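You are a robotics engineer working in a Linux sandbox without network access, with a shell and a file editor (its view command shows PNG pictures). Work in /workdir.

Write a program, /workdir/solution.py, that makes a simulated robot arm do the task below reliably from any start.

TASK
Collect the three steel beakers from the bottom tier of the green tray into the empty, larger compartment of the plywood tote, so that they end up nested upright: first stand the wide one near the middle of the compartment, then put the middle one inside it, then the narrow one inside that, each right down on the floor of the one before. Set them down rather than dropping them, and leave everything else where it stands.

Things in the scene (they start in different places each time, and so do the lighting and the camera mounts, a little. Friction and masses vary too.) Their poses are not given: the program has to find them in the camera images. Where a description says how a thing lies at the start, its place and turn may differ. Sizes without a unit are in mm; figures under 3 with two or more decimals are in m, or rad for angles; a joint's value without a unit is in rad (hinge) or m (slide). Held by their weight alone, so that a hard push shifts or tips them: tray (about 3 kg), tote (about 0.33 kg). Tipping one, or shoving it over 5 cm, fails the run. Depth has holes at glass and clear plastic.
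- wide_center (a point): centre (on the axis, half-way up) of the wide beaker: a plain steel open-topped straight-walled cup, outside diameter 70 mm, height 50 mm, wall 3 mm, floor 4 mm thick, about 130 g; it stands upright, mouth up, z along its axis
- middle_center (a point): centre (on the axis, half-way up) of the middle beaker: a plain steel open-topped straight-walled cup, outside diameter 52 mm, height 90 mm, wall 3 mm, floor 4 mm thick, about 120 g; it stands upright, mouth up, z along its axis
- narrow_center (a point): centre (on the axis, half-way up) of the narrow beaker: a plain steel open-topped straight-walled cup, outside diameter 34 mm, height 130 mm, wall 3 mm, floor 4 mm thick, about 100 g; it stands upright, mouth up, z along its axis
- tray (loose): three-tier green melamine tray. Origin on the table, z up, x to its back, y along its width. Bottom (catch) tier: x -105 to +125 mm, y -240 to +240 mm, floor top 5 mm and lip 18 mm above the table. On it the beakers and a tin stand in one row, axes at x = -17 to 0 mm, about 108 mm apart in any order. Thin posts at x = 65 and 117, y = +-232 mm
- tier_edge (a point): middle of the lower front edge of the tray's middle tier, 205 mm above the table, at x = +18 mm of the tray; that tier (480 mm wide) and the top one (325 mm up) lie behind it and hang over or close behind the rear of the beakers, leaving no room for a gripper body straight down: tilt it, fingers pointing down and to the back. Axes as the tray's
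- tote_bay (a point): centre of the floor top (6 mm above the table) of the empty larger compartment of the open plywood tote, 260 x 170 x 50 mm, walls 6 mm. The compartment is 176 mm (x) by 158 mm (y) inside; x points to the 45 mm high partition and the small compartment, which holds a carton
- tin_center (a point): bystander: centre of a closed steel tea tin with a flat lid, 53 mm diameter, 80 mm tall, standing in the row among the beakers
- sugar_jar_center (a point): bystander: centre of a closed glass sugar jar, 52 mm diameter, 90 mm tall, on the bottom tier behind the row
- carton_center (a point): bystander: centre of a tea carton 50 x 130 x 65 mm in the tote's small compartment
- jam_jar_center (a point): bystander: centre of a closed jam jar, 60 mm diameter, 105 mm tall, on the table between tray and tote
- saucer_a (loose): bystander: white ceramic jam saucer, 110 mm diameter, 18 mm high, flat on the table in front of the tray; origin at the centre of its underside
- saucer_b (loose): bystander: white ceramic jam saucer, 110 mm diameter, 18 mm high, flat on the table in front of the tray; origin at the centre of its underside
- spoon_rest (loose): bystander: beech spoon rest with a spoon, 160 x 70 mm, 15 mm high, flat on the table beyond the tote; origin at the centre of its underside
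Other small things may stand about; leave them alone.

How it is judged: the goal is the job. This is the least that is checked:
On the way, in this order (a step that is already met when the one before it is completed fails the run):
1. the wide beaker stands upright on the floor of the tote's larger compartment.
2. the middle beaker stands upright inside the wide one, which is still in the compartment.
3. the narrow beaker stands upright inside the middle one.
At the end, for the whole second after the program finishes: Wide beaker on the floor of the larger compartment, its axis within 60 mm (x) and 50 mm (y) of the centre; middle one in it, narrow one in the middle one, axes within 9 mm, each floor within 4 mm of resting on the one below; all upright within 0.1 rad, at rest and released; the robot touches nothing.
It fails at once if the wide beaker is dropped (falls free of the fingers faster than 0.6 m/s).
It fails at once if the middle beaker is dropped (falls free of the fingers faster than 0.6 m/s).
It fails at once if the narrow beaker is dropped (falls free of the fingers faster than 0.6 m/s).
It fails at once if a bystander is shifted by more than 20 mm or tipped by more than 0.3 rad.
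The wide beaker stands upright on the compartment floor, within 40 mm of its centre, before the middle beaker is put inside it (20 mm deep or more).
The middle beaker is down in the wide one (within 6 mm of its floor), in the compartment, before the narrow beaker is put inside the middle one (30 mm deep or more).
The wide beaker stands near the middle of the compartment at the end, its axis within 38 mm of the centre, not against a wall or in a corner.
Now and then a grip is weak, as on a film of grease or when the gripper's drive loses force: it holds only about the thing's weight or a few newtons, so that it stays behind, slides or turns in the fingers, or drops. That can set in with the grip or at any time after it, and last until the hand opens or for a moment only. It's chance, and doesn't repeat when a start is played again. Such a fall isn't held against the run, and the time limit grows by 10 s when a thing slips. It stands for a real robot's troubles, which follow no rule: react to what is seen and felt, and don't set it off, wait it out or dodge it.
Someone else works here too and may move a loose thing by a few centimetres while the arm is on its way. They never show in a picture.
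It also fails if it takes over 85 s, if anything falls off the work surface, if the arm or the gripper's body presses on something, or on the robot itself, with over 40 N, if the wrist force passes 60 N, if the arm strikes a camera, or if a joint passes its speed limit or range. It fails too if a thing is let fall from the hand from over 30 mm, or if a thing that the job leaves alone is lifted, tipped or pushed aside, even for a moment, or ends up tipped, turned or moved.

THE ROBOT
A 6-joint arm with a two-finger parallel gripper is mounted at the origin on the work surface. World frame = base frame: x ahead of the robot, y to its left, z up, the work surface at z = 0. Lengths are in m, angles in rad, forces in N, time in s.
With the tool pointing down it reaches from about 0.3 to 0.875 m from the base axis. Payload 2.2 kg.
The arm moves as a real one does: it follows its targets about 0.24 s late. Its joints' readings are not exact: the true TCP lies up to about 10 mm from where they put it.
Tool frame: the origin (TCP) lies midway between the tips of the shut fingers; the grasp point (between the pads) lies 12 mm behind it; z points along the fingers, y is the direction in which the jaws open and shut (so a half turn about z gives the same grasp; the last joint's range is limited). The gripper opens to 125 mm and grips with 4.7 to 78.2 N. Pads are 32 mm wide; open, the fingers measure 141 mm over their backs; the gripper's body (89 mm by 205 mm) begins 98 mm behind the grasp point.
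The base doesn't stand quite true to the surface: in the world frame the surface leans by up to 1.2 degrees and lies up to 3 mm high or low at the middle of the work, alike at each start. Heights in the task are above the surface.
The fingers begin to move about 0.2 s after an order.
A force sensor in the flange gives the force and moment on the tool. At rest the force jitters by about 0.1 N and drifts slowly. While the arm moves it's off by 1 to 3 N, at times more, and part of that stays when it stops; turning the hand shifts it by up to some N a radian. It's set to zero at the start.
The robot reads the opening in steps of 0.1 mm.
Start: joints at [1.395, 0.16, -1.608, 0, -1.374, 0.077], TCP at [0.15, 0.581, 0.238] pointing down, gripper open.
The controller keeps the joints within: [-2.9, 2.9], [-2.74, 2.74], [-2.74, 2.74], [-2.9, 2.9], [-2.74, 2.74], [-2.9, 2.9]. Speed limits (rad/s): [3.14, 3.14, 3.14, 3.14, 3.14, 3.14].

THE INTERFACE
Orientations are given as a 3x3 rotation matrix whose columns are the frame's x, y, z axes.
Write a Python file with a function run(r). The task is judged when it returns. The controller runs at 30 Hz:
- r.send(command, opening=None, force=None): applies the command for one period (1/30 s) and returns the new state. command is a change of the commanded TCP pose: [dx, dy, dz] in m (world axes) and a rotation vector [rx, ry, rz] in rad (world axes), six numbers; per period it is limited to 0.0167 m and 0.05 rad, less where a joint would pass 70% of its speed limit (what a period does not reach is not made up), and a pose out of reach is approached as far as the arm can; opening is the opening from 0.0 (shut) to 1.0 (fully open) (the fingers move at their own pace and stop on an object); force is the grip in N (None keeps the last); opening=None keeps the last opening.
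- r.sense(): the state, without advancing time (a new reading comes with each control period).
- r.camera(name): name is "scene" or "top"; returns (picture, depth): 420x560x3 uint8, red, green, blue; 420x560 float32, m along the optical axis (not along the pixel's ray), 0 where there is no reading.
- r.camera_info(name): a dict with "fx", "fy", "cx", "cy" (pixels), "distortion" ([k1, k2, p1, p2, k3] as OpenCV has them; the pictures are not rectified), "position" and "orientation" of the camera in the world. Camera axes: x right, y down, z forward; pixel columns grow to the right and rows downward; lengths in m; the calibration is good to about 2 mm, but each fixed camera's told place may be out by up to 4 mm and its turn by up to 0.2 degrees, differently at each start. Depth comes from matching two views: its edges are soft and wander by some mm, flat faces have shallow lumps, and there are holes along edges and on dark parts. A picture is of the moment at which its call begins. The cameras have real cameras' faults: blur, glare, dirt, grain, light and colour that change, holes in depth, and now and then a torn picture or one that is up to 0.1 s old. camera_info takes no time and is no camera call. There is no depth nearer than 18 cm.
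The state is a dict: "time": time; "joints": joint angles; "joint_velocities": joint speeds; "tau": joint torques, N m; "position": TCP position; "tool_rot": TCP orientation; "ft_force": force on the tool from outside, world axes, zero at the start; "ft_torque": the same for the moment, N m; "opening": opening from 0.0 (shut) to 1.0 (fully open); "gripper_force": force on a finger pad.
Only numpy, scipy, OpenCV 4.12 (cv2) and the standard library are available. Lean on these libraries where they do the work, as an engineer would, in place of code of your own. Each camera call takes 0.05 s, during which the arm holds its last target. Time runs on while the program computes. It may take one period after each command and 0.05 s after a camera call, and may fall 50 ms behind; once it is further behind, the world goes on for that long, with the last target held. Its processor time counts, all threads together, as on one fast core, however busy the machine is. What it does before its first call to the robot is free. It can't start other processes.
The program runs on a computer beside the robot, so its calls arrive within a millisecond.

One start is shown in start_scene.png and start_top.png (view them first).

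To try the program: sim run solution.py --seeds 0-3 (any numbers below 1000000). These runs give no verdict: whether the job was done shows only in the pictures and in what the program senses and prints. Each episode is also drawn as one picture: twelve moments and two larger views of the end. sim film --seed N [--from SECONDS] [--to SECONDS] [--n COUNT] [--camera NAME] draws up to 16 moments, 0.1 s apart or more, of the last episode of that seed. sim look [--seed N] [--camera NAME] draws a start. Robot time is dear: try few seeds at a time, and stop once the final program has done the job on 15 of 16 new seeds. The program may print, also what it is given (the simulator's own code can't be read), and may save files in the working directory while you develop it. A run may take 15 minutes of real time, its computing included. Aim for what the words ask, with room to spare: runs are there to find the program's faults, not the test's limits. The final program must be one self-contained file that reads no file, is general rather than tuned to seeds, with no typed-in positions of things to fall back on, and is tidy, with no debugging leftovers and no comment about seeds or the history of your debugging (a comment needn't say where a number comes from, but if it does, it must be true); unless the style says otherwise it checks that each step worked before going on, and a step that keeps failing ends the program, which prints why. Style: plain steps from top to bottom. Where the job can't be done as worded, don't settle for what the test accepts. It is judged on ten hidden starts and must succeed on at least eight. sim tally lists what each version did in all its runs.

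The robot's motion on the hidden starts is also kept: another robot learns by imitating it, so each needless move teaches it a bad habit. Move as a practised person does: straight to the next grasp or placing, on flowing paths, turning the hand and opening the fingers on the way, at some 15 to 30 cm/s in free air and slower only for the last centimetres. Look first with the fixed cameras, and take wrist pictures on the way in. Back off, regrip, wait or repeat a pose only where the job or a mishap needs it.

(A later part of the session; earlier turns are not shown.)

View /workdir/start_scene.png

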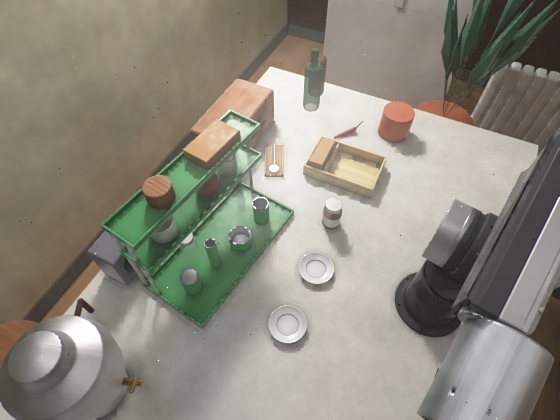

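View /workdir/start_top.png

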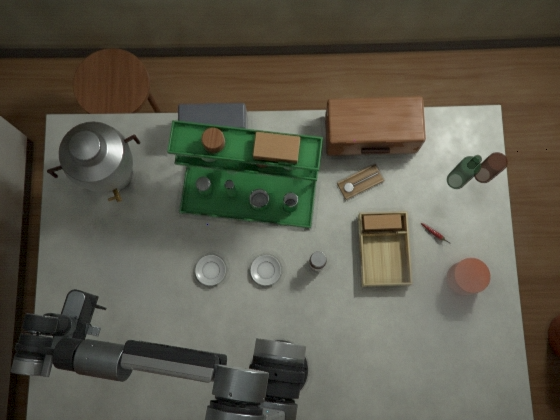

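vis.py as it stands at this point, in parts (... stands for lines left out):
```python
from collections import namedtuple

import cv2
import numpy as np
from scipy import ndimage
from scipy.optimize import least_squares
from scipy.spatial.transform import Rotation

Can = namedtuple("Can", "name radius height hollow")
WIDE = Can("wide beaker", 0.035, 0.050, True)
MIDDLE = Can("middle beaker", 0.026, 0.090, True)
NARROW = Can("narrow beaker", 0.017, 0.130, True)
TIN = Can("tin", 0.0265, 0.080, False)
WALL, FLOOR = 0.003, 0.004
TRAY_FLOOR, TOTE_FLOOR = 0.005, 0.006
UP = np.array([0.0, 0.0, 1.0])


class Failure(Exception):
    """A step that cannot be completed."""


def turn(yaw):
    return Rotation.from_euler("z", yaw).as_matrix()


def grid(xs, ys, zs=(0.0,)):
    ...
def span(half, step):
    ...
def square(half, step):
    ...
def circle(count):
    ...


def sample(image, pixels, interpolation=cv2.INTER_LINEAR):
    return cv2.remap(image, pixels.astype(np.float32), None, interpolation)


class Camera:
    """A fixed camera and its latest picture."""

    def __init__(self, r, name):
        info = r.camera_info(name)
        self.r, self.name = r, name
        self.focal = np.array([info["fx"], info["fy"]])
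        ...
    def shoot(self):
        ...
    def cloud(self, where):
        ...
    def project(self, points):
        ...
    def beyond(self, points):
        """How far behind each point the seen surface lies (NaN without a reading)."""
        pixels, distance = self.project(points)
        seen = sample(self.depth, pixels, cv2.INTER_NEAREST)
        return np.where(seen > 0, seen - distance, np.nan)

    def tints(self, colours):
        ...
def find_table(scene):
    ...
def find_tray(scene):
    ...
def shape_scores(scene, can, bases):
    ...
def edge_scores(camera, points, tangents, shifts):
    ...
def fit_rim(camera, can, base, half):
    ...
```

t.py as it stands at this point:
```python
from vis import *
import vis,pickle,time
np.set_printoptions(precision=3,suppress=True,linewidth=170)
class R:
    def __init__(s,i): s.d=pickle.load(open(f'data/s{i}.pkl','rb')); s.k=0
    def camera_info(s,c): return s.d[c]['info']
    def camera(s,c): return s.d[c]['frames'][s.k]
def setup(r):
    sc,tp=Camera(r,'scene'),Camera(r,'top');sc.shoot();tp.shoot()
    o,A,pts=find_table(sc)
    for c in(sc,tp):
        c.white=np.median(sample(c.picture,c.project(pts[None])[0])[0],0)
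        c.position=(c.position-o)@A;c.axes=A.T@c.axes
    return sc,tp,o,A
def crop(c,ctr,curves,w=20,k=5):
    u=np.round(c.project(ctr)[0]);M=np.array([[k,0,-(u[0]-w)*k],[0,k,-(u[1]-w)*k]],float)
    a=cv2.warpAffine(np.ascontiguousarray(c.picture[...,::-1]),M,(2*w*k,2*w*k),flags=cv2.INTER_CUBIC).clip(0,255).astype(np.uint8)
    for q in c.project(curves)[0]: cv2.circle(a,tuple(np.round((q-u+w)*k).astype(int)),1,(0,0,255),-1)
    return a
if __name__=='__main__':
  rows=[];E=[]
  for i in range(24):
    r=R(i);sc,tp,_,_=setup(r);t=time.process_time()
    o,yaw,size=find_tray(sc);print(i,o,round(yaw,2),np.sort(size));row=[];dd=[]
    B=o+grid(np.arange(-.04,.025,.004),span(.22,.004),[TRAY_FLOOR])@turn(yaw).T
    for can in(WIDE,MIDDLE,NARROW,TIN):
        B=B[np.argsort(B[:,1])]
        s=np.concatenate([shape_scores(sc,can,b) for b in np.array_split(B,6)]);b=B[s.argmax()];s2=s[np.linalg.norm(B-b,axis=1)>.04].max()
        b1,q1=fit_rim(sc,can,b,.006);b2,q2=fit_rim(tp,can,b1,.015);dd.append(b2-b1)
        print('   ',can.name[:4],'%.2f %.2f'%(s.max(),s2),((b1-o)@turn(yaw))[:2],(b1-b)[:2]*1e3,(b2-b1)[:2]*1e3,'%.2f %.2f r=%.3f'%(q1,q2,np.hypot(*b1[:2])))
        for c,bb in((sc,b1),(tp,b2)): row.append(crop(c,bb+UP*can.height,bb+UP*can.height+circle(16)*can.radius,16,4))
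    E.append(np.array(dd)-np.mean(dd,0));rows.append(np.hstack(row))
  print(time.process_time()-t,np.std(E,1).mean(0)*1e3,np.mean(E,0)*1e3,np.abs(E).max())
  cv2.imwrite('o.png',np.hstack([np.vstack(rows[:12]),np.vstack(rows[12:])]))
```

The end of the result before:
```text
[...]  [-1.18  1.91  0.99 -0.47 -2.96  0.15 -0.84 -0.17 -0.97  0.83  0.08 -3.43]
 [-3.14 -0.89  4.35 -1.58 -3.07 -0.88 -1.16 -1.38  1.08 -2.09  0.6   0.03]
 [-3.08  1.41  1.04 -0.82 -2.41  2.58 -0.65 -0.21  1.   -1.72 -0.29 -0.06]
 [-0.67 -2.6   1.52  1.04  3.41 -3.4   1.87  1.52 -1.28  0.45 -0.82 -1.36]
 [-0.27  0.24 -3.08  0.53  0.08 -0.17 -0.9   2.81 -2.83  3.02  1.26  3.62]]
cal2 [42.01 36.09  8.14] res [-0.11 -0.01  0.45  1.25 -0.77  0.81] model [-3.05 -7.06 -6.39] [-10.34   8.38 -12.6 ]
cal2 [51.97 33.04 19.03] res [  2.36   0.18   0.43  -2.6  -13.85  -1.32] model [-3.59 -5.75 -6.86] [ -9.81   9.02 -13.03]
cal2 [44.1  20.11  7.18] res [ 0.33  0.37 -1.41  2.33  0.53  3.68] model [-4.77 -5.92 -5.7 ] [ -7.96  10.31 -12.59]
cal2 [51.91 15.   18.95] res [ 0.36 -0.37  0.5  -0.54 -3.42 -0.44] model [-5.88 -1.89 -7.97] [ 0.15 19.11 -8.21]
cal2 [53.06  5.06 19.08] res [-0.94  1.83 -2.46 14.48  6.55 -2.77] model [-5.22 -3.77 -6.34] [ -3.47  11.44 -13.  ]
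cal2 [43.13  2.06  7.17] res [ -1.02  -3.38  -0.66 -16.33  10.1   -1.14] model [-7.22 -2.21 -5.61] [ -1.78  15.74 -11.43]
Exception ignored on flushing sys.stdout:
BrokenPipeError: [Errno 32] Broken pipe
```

```bash
cd /workdir; sed -i 's/;return t$/;return h*np.array([0,100,100,10,10,0])/' cal.py; OPENBLAS_NUM_THREADS=2 python3 cal.py > cal.txt; head -4 cal.txt | tail -1
cat > solution.py <<'E'
"""Nest three steel beakers from the tray's bottom tier in the tote's larger compartment.

Everything is planned in the table's frame (z = 0 on the surface, as the scene camera sees it).
A hand pose is (x, y, z, yaw, tilt) of the grasp point: the jaws are level, and the fingers
point `tilt` away from straight down, towards the heading `yaw`. The steps are in run(), at the end.
"""
from collections import namedtuple
from itertools import product

import cv2
import numpy as np
from scipy import ndimage
from scipy.interpolate import BSpline, PchipInterpolator
from scipy.spatial.transform import Rotation

# The things.
Can = namedtuple("Can", "name radius height hollow")
WIDE = Can("wide beaker", 0.035, 0.050, True)
MIDDLE = Can("middle beaker", 0.026, 0.090, True)
NARROW = Can("narrow beaker", 0.017, 0.130, True)
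TIN = Can("tin", 0.0265, 0.080, False)
CAN_WALL, CAN_FLOOR = 0.003, 0.004
TRAY_FLOOR, TOTE_FLOOR = 0.005, 0.006

# The arm. Links are fitted to its readings, joint offsets and sag to camera pictures of the hand.
START_JOINTS = np.array([1.395, 0.16, -1.608, 0, -1.374, 0.077])
JOINT_LIMITS = np.array([2.9, 2.74, 2.74, 2.9, 2.74, 2.9])
JOINT_AXES = np.array([[0, 0, 1], [0, 1, 0], [0, -1, 0], [0, 0, 1], [0, -1, 0], [0, 0, 1.0]])
LINKS = np.array([[0, 0, 0.3396], [0, 0, 0.4041], [0, 0.0159, 0], [0, 0, 0.5444], [0, -0.0619, 0], [0, 0, 0.3934]])
JOINT_OFFSETS = np.array(@OFF@)
JOINT_SAG = np.array(@SAG@)  # rad per metre of the hand's lever
PAD_DEPTH, FULL_GAP = 0.012, 0.125
BODY_FRONT, BODY_BACK = 0.115, 0.212  # behind the grasp point

# The manner of moving.
PERIOD, SHOT_TIME = 1 / 30, 0.05
SPEED, ACCELERATION, JOINT_SPEED = 0.28, 0.7, 1.1
GRIP_FORCE, TOUCH_FORCE = 20.0, 3.5
CARRY_HEIGHT = 0.15  # of a carried beaker's underside
TRAVEL_HEIGHT = 0.19  # of the empty hand
TRIES = 4

UP = np.array([0.0, 0.0, 1.0])


class Failure(Exception):
    """A step that cannot be completed."""


# ---------------------------------------------------------------- geometry

def turn(yaw):
    return Rotation.from_euler("z", yaw).as_matrix()


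def span(half, step):
    return np.linspace(-half, half, 2 * round(half / step) + 1)


def grid(xs, ys, zs=(0.0,)):
    return np.stack(np.meshgrid(xs, ys, zs, indexing="ij"), -1).reshape(-1, 3)


def square(half, step):
    return grid(span(half, step), span(half, step))


def circle(count):
    angle = (np.arange(count) + 0.5) * 2 * np.pi / count
    return np.c_[np.cos(angle), np.sin(angle), np.zeros(count)]


def length(vectors):
    return np.linalg.norm(vectors, axis=-1)


def bearing(point):
    return np.arctan2(point[..., 1], point[..., 0])


def limited(vector, most):
    return vector * min(1.0, most / (length(vector) + 1e-12))


def hand_axes(poses):
    return Rotation.from_euler("ZY", poses[..., 3:] * [1, -1]).as_matrix() * [1, -1, -1]


def rotate(axes, vectors):
    return np.einsum("...ij,...j->...i", axes, vectors)


def prism(centre, yaw, half_x, half_y, low, high, rounding=0.0):
    """An obstacle: an upright box, grown sideways by `rounding`."""
    return [centre[0], centre[1], yaw, half_x, half_y, low, high, rounding]


def prism_distance(points, prisms):
    """Distance from each point to the nearest of the prisms."""
    x, y, yaw, half_x, half_y, low, high, rounding = np.float32(prisms).T
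    px, py, pz = np.moveaxis(np.float32(points), -1, 0)[..., None]
    along = abs((px - x) * np.cos(yaw) + (py - y) * np.sin(yaw)) - half_x
    across = abs((py - y) * np.cos(yaw) - (px - x) * np.sin(yaw)) - half_y
    beside = np.sqrt(along.clip(0) ** 2 + across.clip(0) ** 2) - rounding
    above = np.maximum(low - pz, pz - high)
    return np.sqrt((beside.clip(0) ** 2 + above.clip(0) ** 2).min(-1))


# ---------------------------------------------------------------- the arm

def kinematics(joints):
    """TCP position, tool axes, Jacobian and joint pivots, for one set of joint angles or for many."""
    batch = joints.shape[:-1]
    turns = Rotation.from_rotvec((JOINT_AXES * joints[..., None]).reshape(-1, 3)).as_matrix().reshape(*batch, 6, 3, 3)
    position, axes = np.zeros(3), np.eye(3)
    pivots, hinges = np.zeros((2, *batch, 6, 3))
    for i in range(6):
        pivots[..., i, :], hinges[..., i, :] = position, axes @ JOINT_AXES[i]
        axes = axes @ turns[..., i, :, :]
        position = position + axes @ LINKS[i]
    jacobian = np.concatenate([np.cross(hinges, position[..., None, :] - pivots), hinges], -1)
    return position, axes * [-1, -1, 1], jacobian, pivots


def joint_error(joints):
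    """True joint angles minus their readings."""
    _, axes, jacobian, _ = kinematics(joints)
    lever = jacobian[:, 2] + np.cross(jacobian[:, 3:], -0.2 * axes[:, 2])[:, 2]
    return JOINT_OFFSETS - JOINT_SAG * lever


def solve_joints(points, axes, joints, rounds):
    """Joint angles near `joints` that give the grasp point and tool axes, and the error left."""
    for _ in range(rounds):
        position, now, jacobian, _ = kinematics(joints)
        twist = 0.5 * np.cross(now, axes, axis=-2).sum(-1)
        error = np.concatenate([points + PAD_DEPTH * axes[..., 2] - position, twist], -1)
        normal = jacobian @ jacobian.swapaxes(-1, -2) + 1e-5 * np.eye(6)
        joints = joints + np.linalg.solve(normal, jacobian @ error[..., None])[..., 0].clip(-0.4, 0.4)
    return joints, length(error)


def joints_for(poses):
    """Joint angles for the poses, and whether each is in range and clear of the straight-wrist singularity."""
    guess = np.tile([0, -0.2, -2.2, 0, -0.9, 0], (len(poses), 1))
    guess[:, 0], guess[:, 5] = bearing(poses), bearing(poses) - poses[:, 3]
    joints, error = solve_joints(poses[:, :3], hand_axes(poses), guess, 7)
    return joints, (error < 0.002) & (abs(joints) < JOINT_LIMITS - 0.04).all(1) & (joints[:, 4] < -0.2)


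class Arm:
    """Commands and readings in the table's frame."""

    def __init__(self, r, table_origin, table_axes):
        self.r, self.origin, self.axes = r, table_origin, table_axes
        self.state = r.sense()
        self.joints = START_JOINTS + joint_error(START_JOINTS)
        self.sent = kinematics(START_JOINTS)[:2]
        point, axes, _ = self.locate(self.joints)
        self.pose = np.r_[point, bearing(axes[:, 0]), np.arcsin(axes[2, 0])]
        self.gap = FULL_GAP
        self.offset = np.zeros(3)  # where the cameras see the hand, minus where the joints put it
        self.offset_in_use = np.zeros(3)

    def locate(self, joints):
        position, axes, _, pivots = kinematics(joints)
        point = position - PAD_DEPTH * axes[:, 2]
        return (point - self.origin) @ self.axes, self.axes.T @ axes, (pivots - self.origin) @ self.axes

    def hand(self):
        """Present grasp point, tool axes and joint pivots."""
        joints = np.array(self.r.sense()["joints"])
        point, axes, pivots = self.locate(joints + joint_error(joints))
        return point + self.offset, axes, pivots

    def send(self, pose):
        self.pose = pose
        self.offset_in_use = self.offset_in_use + limited(self.offset - self.offset_in_use, 0.001)
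        point = self.origin + self.axes @ (pose[:3] - self.offset_in_use)
        change = solve_joints(point, self.axes @ hand_axes(pose), self.joints, 2)[0] - self.joints
        motion = change @ kinematics(self.joints)[2]
        excess = max(1.0, abs(change).max() / 0.068, length(motion[:3]) / 0.0164, length(motion[3:]) / 0.048)
        self.joints = (self.joints + change / excess).clip(0.015 - JOINT_LIMITS, JOINT_LIMITS - 0.015)
        position, axes = kinematics(self.joints - joint_error(self.joints))[:2]
        command = np.r_[position - self.sent[0], Rotation.from_matrix(axes @ self.sent[1].T).as_rotvec()]
        self.sent = position, axes
        self.state = self.r.send(command, opening=self.gap / FULL_GAP, force=GRIP_FORCE)

    def wait(self, seconds):
        for _ in range(round(seconds / PERIOD)):
            self.send(self.pose)

    def opening(self):
        return self.state["opening"] * FULL_GAP

    def holds(self, can):
        return abs(self.opening() - 2 * can.radius) < 0.005


# ---------------------------------------------------------------- seeing

def sample(image, pixels, interpolation=cv2.INTER_LINEAR):
    return cv2.remap(image, np.float32(pixels), None, interpolation)


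class Camera:
    """A fixed camera and its latest picture."""

    def __init__(self, r, name):
        info = r.camera_info(name)
        self.r, self.name = r, name
        self.focal, self.centre = np.array([info["fx"], info["fy"]]), np.array([info["cx"], info["cy"]])
        self.distortion = np.array(info["distortion"])
        self.position, self.axes = np.array(info["position"]), np.array(info["orientation"])
        lens = np.array([[info["fx"], 0, info["cx"]], [0, info["fy"], info["cy"]], [0, 0, 1]])
        pixels = np.dstack(np.meshgrid(np.arange(560.0), np.arange(420.0)))
        flat = cv2.undistortPoints(pixels.reshape(-1, 1, 2), lens, self.distortion)
        self.rays = np.dstack([flat.reshape(pixels.shape), np.ones(pixels.shape[:2])])

    def shoot(self):
        picture, self.depth = self.r.camera(self.name)
        self.picture = cv2.GaussianBlur(np.float32(picture), (0, 0), 0.6)
        self.nearest = cv2.erode(np.where(self.depth > 0, self.depth, np.float32(9)), np.ones((5, 5)))

    def cloud(self, step=1):
        """The points seen, without those that float between near and far surfaces."""
        solid = ((self.depth > 0) & (self.depth - self.nearest < 0.06))[::step, ::step]
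        return self.position + (self.rays[::step, ::step] * self.depth[::step, ::step, None])[solid] @ self.axes.T

    def project(self, points):
        local = (points - self.position) @ self.axes
        x, y = local[..., 0] / local[..., 2], local[..., 1] / local[..., 2]
        k1, k2, p1, p2, k3 = self.distortion
        rr = x * x + y * y
        gain = 1 + rr * (k1 + rr * (k2 + rr * k3)) + 2 * (p1 * y + p2 * x)
        return np.stack([x * gain + p2 * rr, y * gain + p1 * rr], -1) * self.focal + self.centre, local[..., 2]

    def beyond(self, points):
        """How far behind each point the seen surface lies (NaN without a reading)."""
        pixels, distance = self.project(points)
        seen = sample(self.depth, pixels, cv2.INTER_NEAREST)
        return np.where(seen > 0, seen - distance, np.nan)

    def visible(self, points):
        pixels, distance = self.project(points)
        return sample(self.nearest, pixels, cv2.INTER_NEAREST) > distance - 0.07

    def edge_evidence(self, points, tangents, shifts, shading=0.2):
        """Evidence for an outline at each shift: about 1 on clear edges, 0 if hidden, negative if absent."""
        pixels, distance = self.project(points)
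        along = self.project(points + 0.001 * tangents)[0] - pixels
        across = along[:, ::-1] * [0.6, -0.6] / length(along)[:, None]
        middle = points.mean(0)
        moved = np.float32(pixels + (self.project(middle + shifts)[0] - self.project(middle)[0])[:, None])
        step = np.log((sample(self.picture, moved + across) + 20) / (sample(self.picture, moved - across) + 20))
        strength = length(step - (1 - shading) * step.mean(-1, keepdims=True))
        visible = sample(self.nearest, moved, cv2.INTER_NEAREST) > distance - 0.07
        return (visible * (5 * strength / (strength + 0.2) - 1)).mean(1)

    def rim_evidence(self, can, base, shifts):
        ring = circle(32)
        return self.edge_evidence(base + UP * can.height + ring * can.radius, np.cross(UP, ring), shifts)

    def shape_evidence(self, can, base, shifts):
        """Evidence in the depth picture for the can's near wall, its mouth or lid, and the air round its top."""
        sight = base + UP * can.height - self.position
        sight /= sight @ self.axes[:, 2]
        away = sight * [1, 1, 0] / length(sight[:2])
        ring = circle(16)
        wall = np.vstack([ring[ring @ away < -0.6] * can.radius - UP * can.height * down for down in (0.15, 0.35, 0.55)])
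        mouth = np.vstack([circle(4) * 0.3, circle(8) * 0.6]) * can.radius
        if can.hollow:
            run = np.sqrt((mouth @ away) ** 2 + (can.radius - CAN_WALL) ** 2 - length(mouth) ** 2) - mouth @ away
            mouth += np.minimum(run / length(sight[:2]), (CAN_FLOOR - can.height) / sight[2])[:, None] * sight
        air = ring[ring @ away > -0.4] * (can.radius + 0.009)
        tops = (base + UP * can.height + shifts)[:, None]
        gap = self.beyond(tops + air)
        match = np.nan_to_num(np.maximum(gap / 0.025, -gap / 0.1).clip(0, 1), nan=0.7).mean(1)
        for part in (wall, mouth):
            match *= np.nan_to_num(np.exp(-0.5 * (self.beyond(tops + part) / 0.008) ** 2), nan=0.4).mean(1)
        return (match ** (1 / 3) - 0.5) / 0.3 * self.visible(tops + np.vstack([wall, mouth])).mean(1) ** 2


def best_shift(evidence, half, step, axes=np.eye(3)):
    """The shift, in the x-y plane of `axes`, with the most evidence."""
    shifts = square(half, step) @ axes.T
    scores = evidence(shifts)
    return shifts[scores.argmax()], scores.max()


def find_table(scene):
    """Origin and axes of the table's frame."""
    points = scene.cloud(3)
    points = points[(length(points[:, :2]) < 0.85) & (points[:, 0] > 0.15)]
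    terms = np.c_[points[:, :2], np.ones(len(points))]
    plane = np.zeros(3)
    for band in (0.025, 0.012, 0.006, 0.004, 0.004):
        near = abs(terms @ plane - points[:, 2]) < band
        plane = np.linalg.lstsq(terms[near], points[near, 2], rcond=None)[0]
    return UP * plane[2], Rotation.from_rotvec([plane[1], -plane[0], 0]).as_matrix()


def clusters(points, least):
    """The points in groups that hang together when seen from above."""
    cells = tuple(np.int32((points[:, :2] + 1) / 0.01).T)
    occupied = np.zeros((200, 200), bool)
    occupied[cells] = True
    labels = ndimage.label(occupied, np.ones((3, 3)))[0][cells]
    return [points[labels == label] for label in np.flatnonzero(np.bincount(labels) >= least)]


def rectangle(points):
    """Centre, heading of the short side (away from the robot), and the short and long sides."""
    centre, sides, angle = cv2.minAreaRect(np.float32(points[:, :2]))
    yaw = np.radians((angle + (90 if sides[0] < sides[1] else 0)) % 180 - 90)
    return np.r_[centre, 0], yaw, np.sort(sides)


def find_tray(points):
    """Origin and yaw of the tray, from the outline of its top tier, or None."""
    for group in clusters(points[abs(points[:, 2] - 0.335) < 0.017], 300):
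        centre, yaw, sides = rectangle(group)
        if (abs(sides - [0.107, 0.480]) < [0.015, 0.025]).all():
            return centre - turn(yaw) @ [0.0715, 0, 0], yaw
    return None


def find_tote(points, around, half, yaws):
    """Match the tote's walls and carton to the heights seen: the bay's centre, its yaw, and the match (0 to 1)."""
    cell = 0.005
    size = len(span(half, cell))
    points = points[(abs(points - around)[:, :2] < half).all(1) & (points[:, 2] < 0.08)]
    raised = np.zeros((size, size), np.float32)
    for value, chosen in ((-1, points[:, 2] < 0.018), (1, points[:, 2] > 0.028)):
        raised[tuple(np.int32(np.round(((points[chosen] - around)[:, :2] + half) / cell)).T)] = value
    best = None, None, -1
    for yaw in yaws:
        x, y, _ = (square(0.21, cell) @ turn(yaw)).T
        outside = np.maximum(abs(x - 0.036) - 0.127, abs(y) - 0.082)
        parts = ((0.35, abs(outside) < 0.004), (0.15, (outside < 0) & (x > 0.09)),
                 (-0.25, (outside < -0.01) & (x < 0.08)), (-0.25, abs(outside - 0.017) < 0.007))
        pattern = sum(weight * part / part.sum() for weight, part in parts).reshape(len(span(0.21, cell)), -1)
        match = cv2.filter2D(raised, -1, np.float32(pattern), borderType=cv2.BORDER_CONSTANT)
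        if match.max() > best[2]:
            place = np.array(np.unravel_index(match.argmax(), match.shape)) * cell - half
            best = np.r_[around[:2] + place, TOTE_FLOOR], yaw, match.max()
    return best


def hand_outline(camera, point, axes, gap):
    """Points and tangents along the silhouette of the gripper's body and fingers."""
    ring = circle(16)
    body = np.vstack([ring * 0.02 + np.sign(ring) * [0.005, 0.080, 0] - UP * BODY_FRONT,
                      ring * 0.02 + np.sign(ring) * [0.0073, 0.0815, 0] - UP * BODY_BACK])
    finger = np.vstack([grid([-0.0154, 0.0154], gap / 2 + np.array([0, 0.007]), [PAD_DEPTH]),
                        grid([-0.0154, 0.0154], gap / 2 + np.array([0.0036, 0.0126]), [-0.098])])
    slides = grid([-0.019, 0.019], [-gap / 2 - 0.038, gap / 2 + 0.038], [-0.096, -0.118])
    bracket = grid([-0.06, -0.02], [-0.014, 0.014], [-0.096, -0.133])
    wrist = np.vstack([ring * 0.028 - UP * BODY_BACK, ring * 0.05 - UP * 0.4])
    parts = [point + part @ axes.T for part in (body, finger, finger * [1, -1, 1], slides, bracket, wrist)]
    pixels = [np.float32(camera.project(part)[0]) for part in parts]
    hulls = [cv2.convexHull(corners, returnPoints=False)[:, 0] for corners in pixels]
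    points, tangents = [], []
    for i in range(3):
        others = np.zeros(camera.depth.shape, np.uint8)
        for j in set(range(len(parts))) - {i}:
            cv2.fillConvexPoly(others, np.int32(pixels[j][hulls[j]].round()), 1)
        loop = np.r_[hulls[i], hulls[i][0]]
        arc = np.r_[0, length(np.diff(pixels[i][loop], axis=0)).cumsum()]
        side, share = np.divmod(np.interp(np.arange(1, arc[-1], 2.5), arc, np.arange(len(loop))), 1)
        first, second = parts[i][loop[np.int32(side)]], parts[i][loop[np.int32(side) + 1]]
        edge = first + (second - first) * share[:, None]
        free = sample(others, camera.project(edge[None])[0], cv2.INTER_NEAREST)[0] == 0
        points.append(edge[free])
        tangents.append((second - first)[free])
    return np.vstack(points), np.vstack(tangents)


class World:
    """What the cameras know of the work place."""

    def __init__(self, r):
        self.scene, self.top = self.cameras = Camera(r, "scene"), Camera(r, "top")
        self.scene.shoot()
        self.table = origin, axes = find_table(self.scene)
        for camera in self.cameras:
            camera.position, camera.axes = (camera.position - origin) @ axes, axes.T @ camera.axes
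        self.tray = self.tote = None
        self.bases = {}  # centre of each standing can's underside
        self.clutter = []
        self.hands = {}  # the hand as each camera's picture was taken
        self.hand_offsets = []

    def shoot(self, arm, camera):
        self.hands[camera] = *arm.hand(), arm.opening()
        camera.shoot()

    def look(self, arm):
        for camera in self.cameras:
            self.shoot(arm, camera)

    def points(self, step=1):
        """What the scene camera sees within reach, without the robot and what it carries."""
        points = self.scene.cloud(step)
        points = points[(points[:, 0] ** 2 + points[:, 1] ** 2 < 0.98**2) & (abs(points[:, 2] - 0.2) < 0.22)]
        point, axes, pivots, _ = self.hands[self.scene]
        middle = point - 0.15 * axes[:, 2]
        limbs = ((pivots[0], pivots[1], 0.2), (pivots[1], pivots[2], 0.2), (pivots[3], pivots[4], 0.11),
                 (pivots[5], middle, 0.07), (middle - 0.08 * axes[:, 1], middle + 0.08 * axes[:, 1], 0.085),
                 (middle, point, 0.085))
        flat, raised = points[points[:, 2] < 0.018], points[points[:, 2] >= 0.018]
        for start, end, radius in limbs:
            share = ((raised - start) @ (end - start) / length(end - start) ** 2).clip(0, 1)
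            raised = raised[length(raised - start - share[:, None] * (end - start)) > radius]
        return np.vstack([flat, raised])

    def survey(self):
        """Find everything in the first pictures. Returns the name of a thing not found, if any."""
        points = self.points()
        self.tray = find_tray(points)
        if self.tray is None:
            return "tray"
        centre, yaw, _ = find_tote(points, np.zeros(3), 0.9, np.radians(np.arange(-180, 180, 12)))
        *self.tote, match = find_tote(points, centre, 0.25, yaw + span(0.12, 0.03))
        if match < 0.5:
            return "tote"
        origin, yaw = self.tray
        patches = origin + grid([-0.025], span(0.16, 0.08), [TRAY_FLOOR]) @ turn(yaw).T
        self.bases = {}
        for can in (TIN, MIDDLE, NARROW, WIDE):
            base, evidence = max((self.search(can, patch, 0.055, [self.scene]) for patch in patches), key=lambda f: f[1])
            if evidence < 0.5:
                return can.name
            self.bases[can] = self.refine(can, base, [self.scene])[0]
        self.align_top_camera()
        for can, base in self.bases.items():
            self.bases[can] = self.refine(can, base, self.cameras)[0]
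        self.find_clutter(points)
        return None

    def align_top_camera(self):
        """Correct the top camera's place, so that it sees the rims where the scene camera does."""
        for half, step in ((0.018, 0.002), (0.002, 0.0004)):
            self.top.position -= best_shift(
                lambda shifts: sum(self.top.rim_evidence(*item, shifts) for item in self.bases.items()), half, step)[0]

    def find_clutter(self, points):
        """Box in whatever else stands up from the table."""
        self.clutter = []
        points = points[(points[:, 2] > 0.035) & (length(points[:, :2]) < 0.8)]
        for group in clusters(points[prism_distance(points, self.obstacles()) > 0.025], 25):
            height = np.percentile(group[:, 2], 97)
            centre, yaw, sides = rectangle(group[group[:, 2] > min(0.7 * height, 0.08)])
            if (abs((centre - self.tray[0]) @ turn(self.tray[1])) > [0.11, 0.28, 1]).any():
                self.clutter.append(prism(centre, yaw, *sides / 2, 0, height + 0.003, 0.003))

    def search(self, can, base, half, cameras):
        """The likeliest place for the can within `half` of `base`, and the evidence for it."""
        def evidence(shifts):
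            scores = self.scene.shape_evidence(can, base, shifts)
            scores += sum(camera.rim_evidence(can, base, shifts) for camera in cameras)
            for other, place in self.bases.items():
                if other != can and abs(place[2] - base[2]) < CAN_FLOOR / 2:
                    scores[length(base + shifts - place) < 0.03] = -9
            return scores
        shift, score = best_shift(evidence, half, 0.0035)
        return base + shift, score

    def refine(self, can, base, cameras):
        """The can's exact place near `base`, from its rim, and the evidence for it."""
        for half, step in ((0.0045, 0.0015), (0.0012, 0.0004)):
            shift, score = best_shift(lambda shifts: sum(c.rim_evidence(can, base, shifts) for c in cameras), half, step)
            base = base + shift
        return base, score + self.scene.shape_evidence(can, base, square(0.003, 0.003)).max()

    def track(self, can):
        """Bring a standing can's place up to date. Returns the evidence that it is there."""
        base, evidence = self.refine(can, self.bases[can], self.cameras)
        if evidence < 1.8:
            elsewhere, rival = self.refine(can, self.search(can, base, 0.06, self.cameras)[0], self.cameras)
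            if rival > max(0.9, evidence + 0.6):
                self.bases[can] = elsewhere
                return rival
        else:
            self.bases[can] = base
        return evidence

    def track_tray(self):
        tray = find_tray(self.points(2))
        if tray and (length(tray[0] - self.tray[0]) > 0.01 or abs(tray[1] - self.tray[1]) > 0.04):
            for can, base in self.bases.items():
                if base[2] == TRAY_FLOOR:
                    self.bases[can] = tray[0] + turn(tray[1] - self.tray[1]) @ (base - self.tray[0])
            self.tray = tray

    def track_tote(self):
        centre, yaw, match = find_tote(self.points(), self.tote[0], 0.25, self.tote[1] + span(0.18, 0.06))
        if match > 0.5 and length(centre - self.tote[0]) > 0.008:
            self.tote = centre, yaw

    def track_hand(self, arm):
        """Measure where the cameras see the hand, from the back of its body and its silhouette."""
        point, axes, _, _ = self.hands[self.scene]
        back = point + grid(span(0.012, 0.004), np.r_[-85:-39:5, 40:86:5] / 1000, [-BODY_BACK]) @ axes.T
        sight = (back - self.scene.position) / self.scene.project(back)[1][:, None]
        gaps = self.scene.beyond(back[None])[0] * (sight @ axes[:, 2])
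        gaps = gaps[abs(gaps) < 0.015]
        if len(gaps) < 25:
            return
        offset = np.median(gaps) * axes[:, 2]
        outlines = {c: hand_outline(c, hand[0], hand[1], hand[3]) for c, hand in self.hands.items()}

        def evidence(shifts):
            return np.array([c.edge_evidence(*outline, offset + shifts, 0.5) for c, outline in outlines.items()])
        for half, step in ((0.0125, 0.0025), (0.002, 0.0005)):
            offset = offset + best_shift(lambda shifts: evidence(shifts).sum(0), half, step, axes)[0]
        if evidence(np.zeros((1, 3))).min() > 0.5:
            self.hand_offsets.append(arm.offset + offset)
            arm.offset = np.median(self.hand_offsets, axis=0)

    def obstacles(self, without=()):
        def box(frame, x, y, *sizes):
            return prism(frame[0] + turn(frame[1]) @ [x, y, 0], frame[1], *sizes)
        return self.clutter + [
            box(self.tray, 0.0715, 0, 0.0535, 0.24, 0.205, 0.39),  # the upper tiers and what is on them
            box(self.tray, 0.09, 0, 0.04, 0.24, 0, 0.205),  # the posts and the sugar jar
            box(self.tray, -0.103, 0, 0.002, 0.24, 0, 0.018),  # the front lip
            box(self.tote, 0.127, 0, 0.039, 0.085, 0, 0.072),  # the small compartment and the carton
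            box(self.tote, -0.091, 0, 0.003, 0.085, 0, 0.05),
            box(self.tote, 0, -0.082, 0.09, 0.003, 0, 0.05),
            box(self.tote, 0, 0.082, 0.09, 0.003, 0, 0.05),
        ] + [prism(base, 0, 0, 0, base[2], base[2] + can.height, can.radius)
             for can, base in self.bases.items() if can not in without]


# ---------------------------------------------------------------- planning

Grasp = namedtuple("Grasp", "yaw tilt height gap slope")  # slope: retreat per unit of rise
Route = namedtuple("Route", "poses joints")


def hand_balls(gap):
    """Centres (tool frame, from the grasp point) and radii of balls that cover the hand."""
    finger = grid([-0.012, 0, 0.012], [gap / 2 + 0.004], [0.009, -0.004, -0.02, -0.04])
    root = grid([-0.011, 0.011], [gap / 2 + 0.007], [-0.06, -0.08])
    slide = grid([-0.012, 0.012], gap / 2 + np.array([0.007, 0.02, 0.032]), [-0.105])
    corner = grid([-0.016, 0.016], [0.01, 0.03, 0.05, 0.07, 0.09], [-0.12])
    side = grid([0], [0.012, 0.045, 0.076], [-0.14, -0.17, -0.2])
    groups = [(np.vstack([half, half * [1, -1, 1]]), radius)
              for half, radius in ((finger, 0.004), (root, 0.006), (slide, 0.008), (corner, 0.011), (side, 0.029))]
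    groups += [(grid([-0.044], [0], [-0.113]), 0.019), (grid([0], [0], [-0.25, -0.3]), 0.035),
               (grid([0], [-0.02, 0.07], [-0.38]), 0.06)]
    return np.vstack([centres for centres, _ in groups]), np.concatenate([[r] * len(c) for c, r in groups])


def clearance(poses, gap, obstacles, load=None):
    """Least distance to an obstacle at each pose; `load` is the carried (can, grasp height)."""
    centres, radii = hand_balls(gap)
    points = poses[:, None, :3] + centres @ hand_axes(poses).swapaxes(1, 2)
    least = (prism_distance(points, obstacles) - radii).min(1)
    if load:
        can, height = load
        shell = np.vstack([circle(12) * can.radius + UP * (z - height) for z in np.linspace(0, can.height, 3)])
        least = np.minimum(least, prism_distance(poses[:, None, :3] + shell, obstacles).min(1) - 0.001)
    return least


def rising(yaw, slope):
    """The hand's displacement per unit of rise as it backs away."""
    return np.array([-slope * np.cos(yaw), -slope * np.sin(yaw), 1, 0, 0])


def grasp_pose(base, grasp):
    return np.r_[base + UP * grasp.height, grasp.yaw, grasp.tilt]


def grasps(world, can):
    """Grasps of a standing can that keep clear of its neighbours and the tiers, the best first."""
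    base, obstacles = world.bases[can], world.obstacles([can])
    heading = world.tray[1] if base[2] == TRAY_FLOOR else bearing(base)
    options = np.array(list(product(span(0.9, 0.15), np.arange(0.2, 0.85, 0.1), (0.018, 0.009),
                                    (0.013, 0.009, 0.006), (0.0, 0.3))))
    costs = abs(options - [0, 0.5, 0.018, 0.013, 0]) @ [1.5, 3, 60, 120, 1]
    queue = sorted(zip(costs, map(tuple, options)))
    rated = []
    for cost, (yaw, tilt, depth, room, flatter) in queue:
        while rated and min(rated)[0] <= cost:
            yield rated.pop(rated.index(min(rated)))[1]
        grasp = Grasp(heading + yaw, tilt, can.height - depth, 2 * (can.radius + room), np.tan(tilt + flatter))
        poses = grasp_pose(base, grasp) + np.outer([0, 0.02, 0.05, 0.09], rising(grasp.yaw, grasp.slope))
        least = clearance(poses, grasp.gap, obstacles, (can, grasp.height)).min()
        if least > 0.002:
            rated.append((cost + 300 * max(0, 0.009 - least), grasp))
    yield from (grasp for _, grasp in sorted(rated))


def curve(start, goal, leave, arrive, height, share, bulge):
    """Poses on a smooth arch that leaves and arrives along given lines, turning the hand on the way."""
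    up, down = leave * max(height - start[2], 0.01), arrive * max(height - goal[2], 0.04)
    first, last = start + up, goal + down
    via = first + share * (last - first)
    via[:2] *= 1 + bulge / length(via[:2])
    controls = [start, start + 0.5 * up, first, first + (via - first) * min(0.5, 0.12 / length((via - first)[:3] + 1e-9)),
                via, last + (via - last) * min(0.5, 0.12 / length((via - last)[:3] + 1e-9)), last, goal + 0.65 * down, goal]
    if not leave.any():
        controls = controls[2:]
    knots = np.r_[0, 0, np.linspace(0, 1, len(controls) - 1), 1, 1]
    return BSpline(knots, np.array(controls), 2)(np.linspace(0, 1, 57))


def plan_route(start, goal, leave, arrive, height, gaps, obstacles, load=None):
    """The shortest arch that keeps clear and within reach, or None. `gaps` are for leaving and arriving."""
    shapes = [(0.5, 0)] + list(product((0.3, 0.7), (0.05, 0.1, -0.05, -0.1, -0.16, -0.22)))
    curves = [curve(start, goal, leave, arrive, height + extra, *shape) for extra in (0, 0.06) for shape in shapes]
    curves.sort(key=lambda poses: length(np.diff(poses[:, :3], axis=0)).sum())
    tight = []
    for poses in curves:
        probes = poses[::2]
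        from_start, from_goal = length((probes - start)[:, :3]), length((probes - goal)[:, :3])
        leaving = np.arange(len(probes)) < 7
        room = np.r_[clearance(probes[leaving], gaps[0], obstacles, load),
                     clearance(probes[~leaving], gaps[1], obstacles, load)]
        share = (room / (0.12 * np.minimum(from_start, from_goal) - 0.004).clip(0.002, 0.025))[1:].min()
        if share > 0.4:
            joints, reachable = joints_for(poses)
            if reachable.all() and share >= 1:
                return Route(poses, joints)
            if reachable.all():
                tight.append((share, Route(poses, joints)))
    return max(tight, key=lambda option: option[0])[1] if tight else None


def seat(world, outer):
    """Where the next beaker's underside belongs."""
    return world.bases[outer] + UP * CAN_FLOOR if outer else world.tote[0]


def entry_height(outer):
    """How far above its seat a beaker starts its careful descent."""
    return (outer.height - CAN_FLOOR if outer else 0) + 0.03


def plan_carry(world, can, outer, grasp, start):
    """The route from the grasp to just above the beaker's seat, or None."""
    target = seat(world, outer) + UP * grasp.height
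    obstacles = world.obstacles([can])
    outside_nest = world.obstacles([other for other in (WIDE, MIDDLE, NARROW) if other.radius >= can.radius])
    height = grasp.height + max(CARRY_HEIGHT, entry_height(outer) + 0.05)
    for swing in (0, 0.25, -0.25, 0.5, -0.5, -0.8, 0.8, -1.1):
        pose = np.r_[target, (bearing(target) + world.tray[1]) / 2 + swing, grasp.tilt]
        column = pose + np.outer([0, 0.05, 0.1, 0.15], rising(0, 0))
        if clearance(column, 2 * can.radius + 0.02, outside_nest).min() > 0.012:
            route = plan_route(start, pose + rising(0, 0) * entry_height(outer), rising(grasp.yaw, grasp.slope),
                               rising(0, 0), height, [2 * can.radius] * 2, obstacles, (can, grasp.height))
            if route:
                return route
    return None


def plan_reach(world, arm, can, outer):
    """A grasp from which the beaker can be carried off, and the route to it."""
    for grasp, _ in zip(grasps(world, can), range(40)):
        goal = grasp_pose(world.bases[can], grasp)
        arrive = rising(grasp.yaw, grasp.slope)
        if not joints_for(goal + np.outer([0, 0.05, 0.1, 0.14], arrive))[1].all():
            continue
        near = length((goal - arm.pose)[:2]) < 0.13
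        height = max(arm.pose[2], goal[2] + 0.06) if near else TRAVEL_HEIGHT
        leave = rising(arm.pose[3], 0.3) * (arm.pose[2] < height - 0.02)
        route = plan_route(arm.pose, goal, leave, arrive, height, (arm.gap, grasp.gap), world.obstacles())
        if route and plan_carry(world, can, outer, grasp, goal):
            return grasp, route
    raise Failure(f"there is no clear way to take the {can.name}")


# ---------------------------------------------------------------- moving

class Move:
    """A route under way. Its end can be shifted, and pictures taken, without stopping."""

    def __init__(self, arm, route, end_speed=0.0):
        steps = np.diff(route.poses, axis=0)
        sizes = np.max([length(steps[:, :3]), length(steps[:, 3:]) * SPEED / 0.8,
                        abs(np.diff(route.joints, axis=0)).max(1) * SPEED / JOINT_SPEED], 0) + 1e-6
        arc = np.r_[0, sizes.cumsum()]
        headings = steps[:, :3] / sizes[:, None]
        bends = length(np.diff(headings, axis=0)) / (sizes[1:] + sizes[:-1]) * 2
        speeds = np.r_[0, np.sqrt(2 * ACCELERATION / (bends + 1e-6)), end_speed]
        speeds = np.minimum(speeds, np.minimum(SPEED, 0.06 + 2.5 * np.minimum(arc + 0.02, arc[-1] - arc)))
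        speeds = np.sqrt((speeds**2 + 2 * ACCELERATION * abs(arc[:, None] - arc)).min(1))
        self.times = np.r_[0, (2 * sizes / (speeds[1:] + speeds[:-1])).cumsum()]
        self.pose_at = PchipInterpolator(self.times, route.poses)
        self.arm, self.poses, self.time, self.late = arm, route.poses, 0.0, 0.0
        self.shift, self.wanted_shift = np.zeros(5), np.zeros(5)

    def time_left(self):
        return self.times[-1] - self.time

    def aim(self, point):
        self.wanted_shift = np.r_[point - self.poses[-1, :3], 0, 0]

    def ahead(self):
        return self.poses[self.times >= self.time] + self.wanted_shift

    def step(self, pace=1.0):
        catch_up = min(self.late, SHOT_TIME / 2)
        self.late -= catch_up
        self.time = min(self.time + pace * PERIOD + catch_up, self.times[-1])
        self.shift = self.shift + limited(0.35 * (self.wanted_shift - self.shift), 0.004)
        self.arm.send(self.pose_at(self.time) + self.shift)

    def go(self, until=0.0, holding=None):
        """Go on until `until` seconds are left. Stops and returns False if the held can is lost."""
        while self.time_left() > until or (until == 0 and length(self.wanted_shift - self.shift) > 0.0003):
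            self.step()
            if holding and not self.arm.holds(holding):
                self.brake()
                return False
        return True

    def brake(self):
        self.wanted_shift = self.shift
        for pace in np.linspace(0.85, 0.1, 6):
            self.step(pace)

    def look(self, world):
        for camera in world.cameras:
            self.late += SHOT_TIME
            self.step()
            world.shoot(self.arm, camera)
            self.step()


def go_straight(arm, displacement):
    poses = np.linspace(arm.pose, arm.pose + displacement, 15)
    Move(arm, Route(poses, joints_for(poses)[0])).go()


# ---------------------------------------------------------------- the steps

def survey(world, arm):
    for _ in range(TRIES):
        world.look(arm)
        missing = world.survey()
        if not missing:
            return
    raise Failure(f"the {missing} was not found in the pictures")


def reach(world, arm, can, grasp, route):
    """Bring the open fingers round the beaker, watching it on the way. False if the way is no longer clear."""
    move = Move(arm, route)
    move.go(until=move.time_left() - move.times[14])
    arm.gap = grasp.gap
    for lead in (1.5, 0.9, 0.4):
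        if move.time_left() < lead - 0.3:
            continue
        move.go(until=lead)
        move.look(world)
        world.track_tray()
        for other in sorted(world.bases, key=lambda other: other != can):
            move.step()
            world.track(other)
            move.aim(world.bases[can] + UP * grasp.height)
        if clearance(move.ahead(), grasp.gap, world.obstacles([can])).min() < 0.001:
            move.brake()
            return False
        move.step()
        world.track_hand(arm)
    move.go()
    return True


def grip(world, arm, can):
    """Close the fingers. True if they stop on the beaker and press on it."""
    arm.wait(0.1)
    arm.gap = 0.0
    for _ in range(30):
        arm.wait(PERIOD)
        if arm.holds(can) and arm.state["gripper_force"] > 0.7 * GRIP_FORCE:
            world.look(arm)
            world.track_hand(arm)
            return True
    return False


def carry(world, arm, can, outer, route, hold):
    """Take the beaker to just above its seat, watching the seat on the way. False if the beaker is lost."""
    move = Move(arm, route, end_speed=0.06)
    for lead in (1.3, 0.6):
        if not move.go(until=lead, holding=can):
            return False
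        move.look(world)
        world.track_tote()
        move.step()
        if outer:
            world.track(outer)
        move.aim(seat(world, outer) + UP * entry_height(outer) + turn(route.poses[-1, 3]) @ hold)
    return move.go(holding=can)


def lower(arm, can, outer, seated_height):
    """Lower the beaker until it touches. Returns how far above its seat it stopped."""
    forces = [arm.state["ft_force"][2]] * 4
    while arm.pose[2] > seated_height - 0.014 and arm.holds(can):
        left = arm.pose[2] - seated_height
        inside = left < entry_height(outer) - 0.045
        speed = np.clip(0.02 + 3 * left, 0.02, 0.1 if inside else 0.06)
        arm.send(arm.pose - rising(0, 0) * speed * PERIOD)
        forces.append(arm.state["ft_force"][2])
        if forces[-1] - np.median(forces[-15:-2]) > TOUCH_FORCE:
            break
    height = arm.hand()[0][2]
    arm.send(arm.pose + rising(0, 0) * (height - arm.pose[2]))
    return height - seated_height


def release(arm, gap):
    arm.gap = gap
    for _ in range(45):
        arm.wait(PERIOD)
        if abs(arm.opening() - gap) < 0.006:
            return
    raise Failure("the fingers do not open")


def nest(world, arm, can, outer):
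    for _ in range(TRIES):
        grasp, route = plan_reach(world, arm, can, outer)
        if not reach(world, arm, can, grasp, route):
            continue
        if not grip(world, arm, can):
            raise Failure("grip")
        hold = (arm.hand()[0] - world.bases[can]) @ turn(grasp.yaw) * [1, 0, 1]
        route = plan_carry(world, can, outer, grasp, arm.pose)
        del world.bases[can]
        if not carry(world, arm, can, outer, route, hold):
            arm.wait(2)
            world.look(arm)
            raise Failure("lost")
        short = lower(arm, can, outer, seat(world, outer)[2] + hold[2])
        if short > 0.035:
            raise Failure("rim")
        world.bases[can] = np.r_[(arm.hand()[0] - turn(arm.pose[3]) @ hold)[:2], seat(world, outer)[2]]
        release(arm, 2 * can.radius + 0.02)
        return


def run(r):
    cv2.setNumThreads(1)
    world = World(r)
    arm = Arm(r, *world.table)
    try:
        survey(world, arm)
        nest(world, arm, WIDE, None)
        nest(world, arm, MIDDLE, WIDE)
        nest(world, arm, NARROW, MIDDLE)
        go_straight(arm, 0.07 * rising(arm.pose[3], 0.6))
        arm.wait(0.2)
        world.look(arm)
        world.track(NARROW)
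    except Failure as failure:
        print(f"Stopped: {failure}.")
E
python3 - <<'E'
import pickle,numpy as np
x=pickle.load(open('/workdir/data/calx.pkl','rb'));s=open('/workdir/solution.py').read()
off=[round(float(v)*1e-3,4) for v in x[10:16]];sag=[0]+[round(-float(v)*1e-2,4) for v in x[16:20]]+[0];print(off,sag)
open('/workdir/solution.py','w').write(s.replace('@OFF@',str(off)).replace('@SAG@',str(sag)))
E
cat > t.py <<'E'
import os;os.environ['OPENBLAS_NUM_THREADS']='1'
from solution import *
import pickle,time,sys
cv2.setNumThreads(1)
np.set_printoptions(precision=3,suppress=True,linewidth=170)
class R:
    def __init__(s,i): s.d=pickle.load(open(f'data/s{i}.pkl','rb')); s.k=0
    def camera_info(s,c): return s.d[c]['info']
    def camera(s,c): return s.d[c]['frames'][s.k]
    def sense(s): return s.d['state']
ims=[]
for i in range(int(sys.argv[1]),int(sys.argv[2])):
    r=R(i);t=time.process_time();w=World(r);a=Arm(r,*w.table);w.look(a);m=w.survey();t=time.process_time()-t
    if m: print(i,'MISSING',m);continue
    print(i,'%.2fs'%t,'tote %.2f'%find_tote(w.points(),w.tote[0],.25,[w.tote[1]])[2],np.array([w.refine(c,b,w.cameras)[1] for c,b in w.bases.items()]).round(1),'clutter',np.array([c[6] for c in w.clutter]))
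    im=cv2.resize(w.top.picture[...,::-1].astype(np.uint8),None,fx=2,fy=2)
    def pl(P,c,cl=True): cv2.polylines(im,[np.int32(w.top.project(P)[0]*2+1)],cl,c)
    for o in w.obstacles(): pl(np.r_[o[:2],o[6]]+(np.sign(circle(16))*[o[3],o[4],0]+circle(16)*o[7])@turn(o[2]).T,(0,0,255))
    try:
      for can,outer in((WIDE,None),(MIDDLE,WIDE),(NARROW,MIDDLE)):
        t=time.process_time();g,ro=plan_reach(w,a,can,outer);t=time.process_time()-t;ca=plan_carry(w,can,outer,g,ro.poses[-1])
        print('    ',can.name[:4],'%.2fs'%t,np.array(g)-[w.tray[1],0,can.height,2*can.radius,0],'clr %.1f %.1f'%(1e3*clearance(ro.poses[20:],g.gap,w.obstacles([can])).min(),1e3*clearance(ca.poses[14:],2*can.radius,w.obstacles([can]),(can,g.height)).min()),'T %.1f %.1f'%(Move(a,ro).times[-1],Move(a,ca).times[-1]),'yaw %.2f q3 %.2f q5 %.2f'%(ca.poses[-1,3],ca.joints[:,2].min(),ca.joints[:,4].max()))
        pl(ro.poses[:,:3],(255,0,0),False);pl(ca.poses[:,:3],(0,200,255),False)
        w.bases[can]=seat(w,outer);a.pose=ca.poses[-1]-rising(0,0)*entry_height(outer);a.gap=2*can.radius+.02
    except Failure as f: print('   FAIL',f)
    ims.append(im[200:700,260:900])
ims+=[ims[0]*0]*(-len(ims)%12)
for j in range(0,len(ims),12): cv2.imwrite(f'o{j//12}.png',np.vstack([np.hstack(ims[k:k+3]) for k in range(j,j+12,3)]))
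E
python3 t.py 0 24
```

```text
0.1768282601932614 [ 25.11  99.99 127.02  27.31 101.51 224.14  15.36   7.1   12.6    3.57] [-0.5  -1.16 -7.35 -1.74 -5.89 11.38 -1.1   0.17 -0.92 -1.29  0.    0.    0.   -0.    0.  ]
[-0.0005, -0.0012, -0.0074, -0.0017, -0.0059, 0.0114] [0, 0.011, -0.0017, 0.0092, 0.0129, 0]
0 0.45s tote 0.57 [2.5 3.  2.2 2.3] clutter [0.113 0.11 ]
     wide 0.02s [-0.     0.5   -0.018  0.026  0.546] clr 17.2 36.5 T 3.6 3.1 yaw -0.29 q3 -2.48 q5 -0.35
     midd 0.02s [-0.     0.5   -0.018  0.026  0.546] clr 40.4 29.0 T 2.8 2.5 yaw -0.29 q3 -2.35 q5 -0.54
     narr 0.02s [-0.     0.5   -0.018  0.026  0.546] clr 47.6 29.0 T 3.6 3.6 yaw -0.29 q3 -2.49 q5 -0.57
1 MISSING tray
2 MISSING tray
3 MISSING tray
4 0.37s tote 0.58 [3.9 3.4 2.6 2.2] clutter [0.114 0.11 ]
     wide 0.04s [ 0.255  0.5   -0.018  0.026  0.546] clr 19.3 36.0 T 4.1 2.6 yaw -0.23 q3 -2.31 q5 -0.57
     midd 0.02s [ 0.033  0.5   -0.018  0.026  0.546] clr 29.9 29.0 T 3.3 3.1 yaw -0.23 q3 -2.42 q5 -0.41
     narr 0.02s [-0.187  0.5   -0.018  0.026  0.546] clr 63.3 29.0 T 2.7 2.7 yaw -0.23 q3 -2.40 q5 -0.53
5 0.40s tote 0.57 [4.  3.2 3.1 2.9] clutter [0.115 0.111]
     wide 0.02s [ 0.15   0.5   -0.018  0.026  0.546] clr 8.0 35.9 T 3.9 2.9 yaw -0.29 q3 -2.38 q5 -0.47
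     midd 0.02s [-0.     0.5   -0.018  0.026  0.546] clr 53.8 29.0 T 3.2 3.0 yaw -0.29 q3 -2.49 q5 -0.44
     narr 0.02s [-0.     0.5   -0.018  0.026  0.546] clr 38.6 29.0 T 3.7 3.8 yaw -0.29 q3 -2.43 q5 -0.61
6 0.41s tote 0.63 [3.2 3.4 2.4 3.2] clutter [0.118 0.106 0.14 ]
     wide 0.02s [-0.     0.5   -0.018  0.026  0.546] clr 18.8 22.8 T 3.2 3.4 yaw -0.44 q3 -2.63 q5 -0.47
     midd 0.03s [-0.     0.5   -0.018  0.026  0.546] clr 46.7 27.7 T 4.3 4.1 yaw -0.44 q3 -2.56 q5 -0.69
     narr 0.02s [-0.     0.5   -0.018  0.026  0.546] clr 66.6 29.0 T 2.7 2.8 yaw -0.44 q3 -2.56 q5 -0.65
7 0.40s tote 0.54 [3.4 3.1 2.8 3. ] clutter [0.116 0.108 0.157]
     wide 0.04s [-0.     0.5   -0.018  0.026  0.546] clr 21.1 36.6 T 3.0 4.2 yaw -0.27 q3 -2.63 q5 -0.46
     midd 0.02s [-0.     0.5   -0.018  0.026  0.546] clr 22.5 27.9 T 3.7 3.6 yaw -0.27 q3 -2.50 q5 -0.61
     narr 0.02s [-0.     0.5   -0.018  0.026  0.546] clr 43.6 29.0 T 3.1 3.2 yaw -0.27 q3 -2.48 q5 -0.65
8 0.41s tote 0.60 [3.7 3.3 2.9 3.3] clutter [0.116 0.109]
     wide 0.02s [-0.     0.5   -0.018  0.026  0.546] clr 11.6 36.0 T 3.5 3.1 yaw -0.34 q3 -2.60 q5 -0.36
     midd 0.02s [-0.     0.5   -0.018  0.026  0.546] clr 41.6 29.0 T 4.2 4.1 yaw -0.34 q3 -2.65 q5 -0.59
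     narr 0.02s [-0.     0.5   -0.018  0.026  0.546] clr 45.0 29.0 T 3.6 3.6 yaw -0.34 q3 -2.57 q5 -0.67
9 MISSING tray
10 0.40s tote 0.58 [3.6 3.3 2.8 3.2] clutter [0.117 0.112 0.161]
     wide 0.02s [-0.     0.5   -0.018  0.026  0.546] clr 22.7 36.9 T 3.6 3.2 yaw -0.36 q3 -2.43 q5 -0.31
     midd 0.02s [-0.     0.5   -0.018  0.026  0.546] clr 31.1 29.0 T 3.6 3.4 yaw -0.36 q3 -2.41 q5 -0.42
     narr 0.02s [-0.     0.5   -0.018  0.026  0.546] clr 23.2 29.0 T 4.0 3.9 yaw -0.36 q3 -2.36 q5 -0.61
11 MISSING tray
12 0.40s tote 0.60 [3.6 3.1 2.9 3.1] clutter [0.116 0.108 0.149]
     wide 0.02s [-0.     0.5   -0.018  0.026  0.546] clr 47.8 36.0 T 2.6 4.3 yaw -0.25 q3 -2.67 q5 -0.41
     midd 0.02s [-0.     0.5   -0.018  0.026  0.546] clr 17.5 29.0 T 3.5 3.3 yaw -0.25 q3 -2.51 q5 -0.43
     narr 0.02s [-0.     0.5   -0.018  0.026  0.546] clr 46.3 29.0 T 3.6 3.5 yaw -0.25 q3 -2.45 q5 -0.52
13 MISSING tray
14 0.39s tote 0.57 [3.1 2.9 2.4 3.5] clutter [0.114 0.111]
     wide 0.02s [ 0.139  0.5   -0.018  0.026  0.546] clr 10.0 29.6 T 3.1 3.9 yaw -0.31 q3 -2.56 q5 -0.31
     midd 0.02s [-0.456  0.5   -0.018  0.026  0.546] clr 35.0 29.0 T 3.0 2.7 yaw -0.31 q3 -2.36 q5 -0.41
     narr 0.02s [-0.103  0.5   -0.018  0.026  0.546] clr 34.6 29.0 T 3.2 3.2 yaw -0.31 q3 -2.48 q5 -0.56
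15 0.41s tote 0.56 [3.4 2.5 2.8 3.3] clutter [0.115 0.11 ]
     wide 0.02s [-0.025  0.5   -0.018  0.026  0.546] clr 9.8 35.9 T 3.4 2.8 yaw -0.30 q3 -2.65 q5 -0.37
     midd 0.02s [-0.075  0.5   -0.018  0.026  0.546] clr 59.5 29.0 T 2.5 2.3 yaw -0.30 q3 -2.63 q5 -0.50
     narr 0.02s [ 0.575  0.5   -0.018  0.026  0.546] clr 16.9 29.0 T 3.3 3.2 yaw -0.30 q3 -2.38 q5 -0.51
16 0.40s tote 0.54 [3.3 2.8 2.7 2.7] clutter [0.116 0.11  0.157]
     wide 0.02s [-0.443  0.5   -0.018  0.026  0.546] clr 20.5 36.2 T 3.6 3.3 yaw -0.13 q3 -2.52 q5 -0.31
     midd 0.02s [ 0.131  0.5   -0.018  0.026  0.546] clr 13.5 29.0 T 4.1 4.0 yaw -0.13 q3 -2.58 q5 -0.47
     narr 0.02s [-0.044  0.5   -0.018  0.026  0.546] clr 45.4 29.0 T 3.6 3.7 yaw -0.13 q3 -2.57 q5 -0.62
17 MISSING tray
18 MISSING tray
19 MISSING tray
20 0.37s tote 0.57 [3.8 3.3 2.  3.8] clutter [0.116 0.109 0.121]
     wide 0.02s [-0.3    0.5   -0.018  0.026  0.546] clr 11.0 37.7 T 3.2 4.0 yaw -0.37 q3 -2.50 q5 -0.49
     midd 0.02s [-0.     0.5   -0.018  0.026  0.546] clr 56.2 29.0 T 4.5 4.3 yaw -0.37 q3 -2.46 q5 -0.52
     narr 0.02s [-0.     0.5   -0.018  0.026  0.546] clr 56.3 29.0 T 3.0 3.0 yaw -0.37 q3 -2.30 q5 -0.53
21 0.39s tote 0.57 [2.6 2.7 2.1 2.3] clutter [0.116 0.11 ]
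     wide 0.02s [ 0.071  0.5   -0.018  0.026  0.546] clr 21.9 35.7 T 3.7 2.7 yaw -0.36 q3 -2.44 q5 -0.31
     midd 0.02s [ 0.248  0.5   -0.018  0.026  0.546] clr 41.3 29.0 T 3.0 2.8 yaw -0.36 q3 -2.39 q5 -0.41
     narr 0.02s [ 0.405  0.5   -0.018  0.026  0.546] clr 16.9 29.0 T 3.2 3.1 yaw -0.36 q3 -2.29 q5 -0.50
22 MISSING tray
23 0.39s tote 0.60 [4.2 3.6 3.1 3.8] clutter [0.116 0.113]
     wide 0.04s [-0.45   0.5   -0.018  0.026  0.546] clr 15.1 23.5 T 3.7 4.3 yaw -0.46 q3 -2.67 q5 -0.55
     midd 0.02s [-0.     0.5   -0.018  0.026  0.546] clr 42.2 29.0 T 3.1 2.8 yaw -0.46 q3 -2.59 q5 -0.51
     narr 0.02s [-0.     0.5   -0.018  0.026  0.546] clr 59.6 29.0 T 3.3 3.2 yaw -0.46 q3 -2.49 q5 -0.67
```

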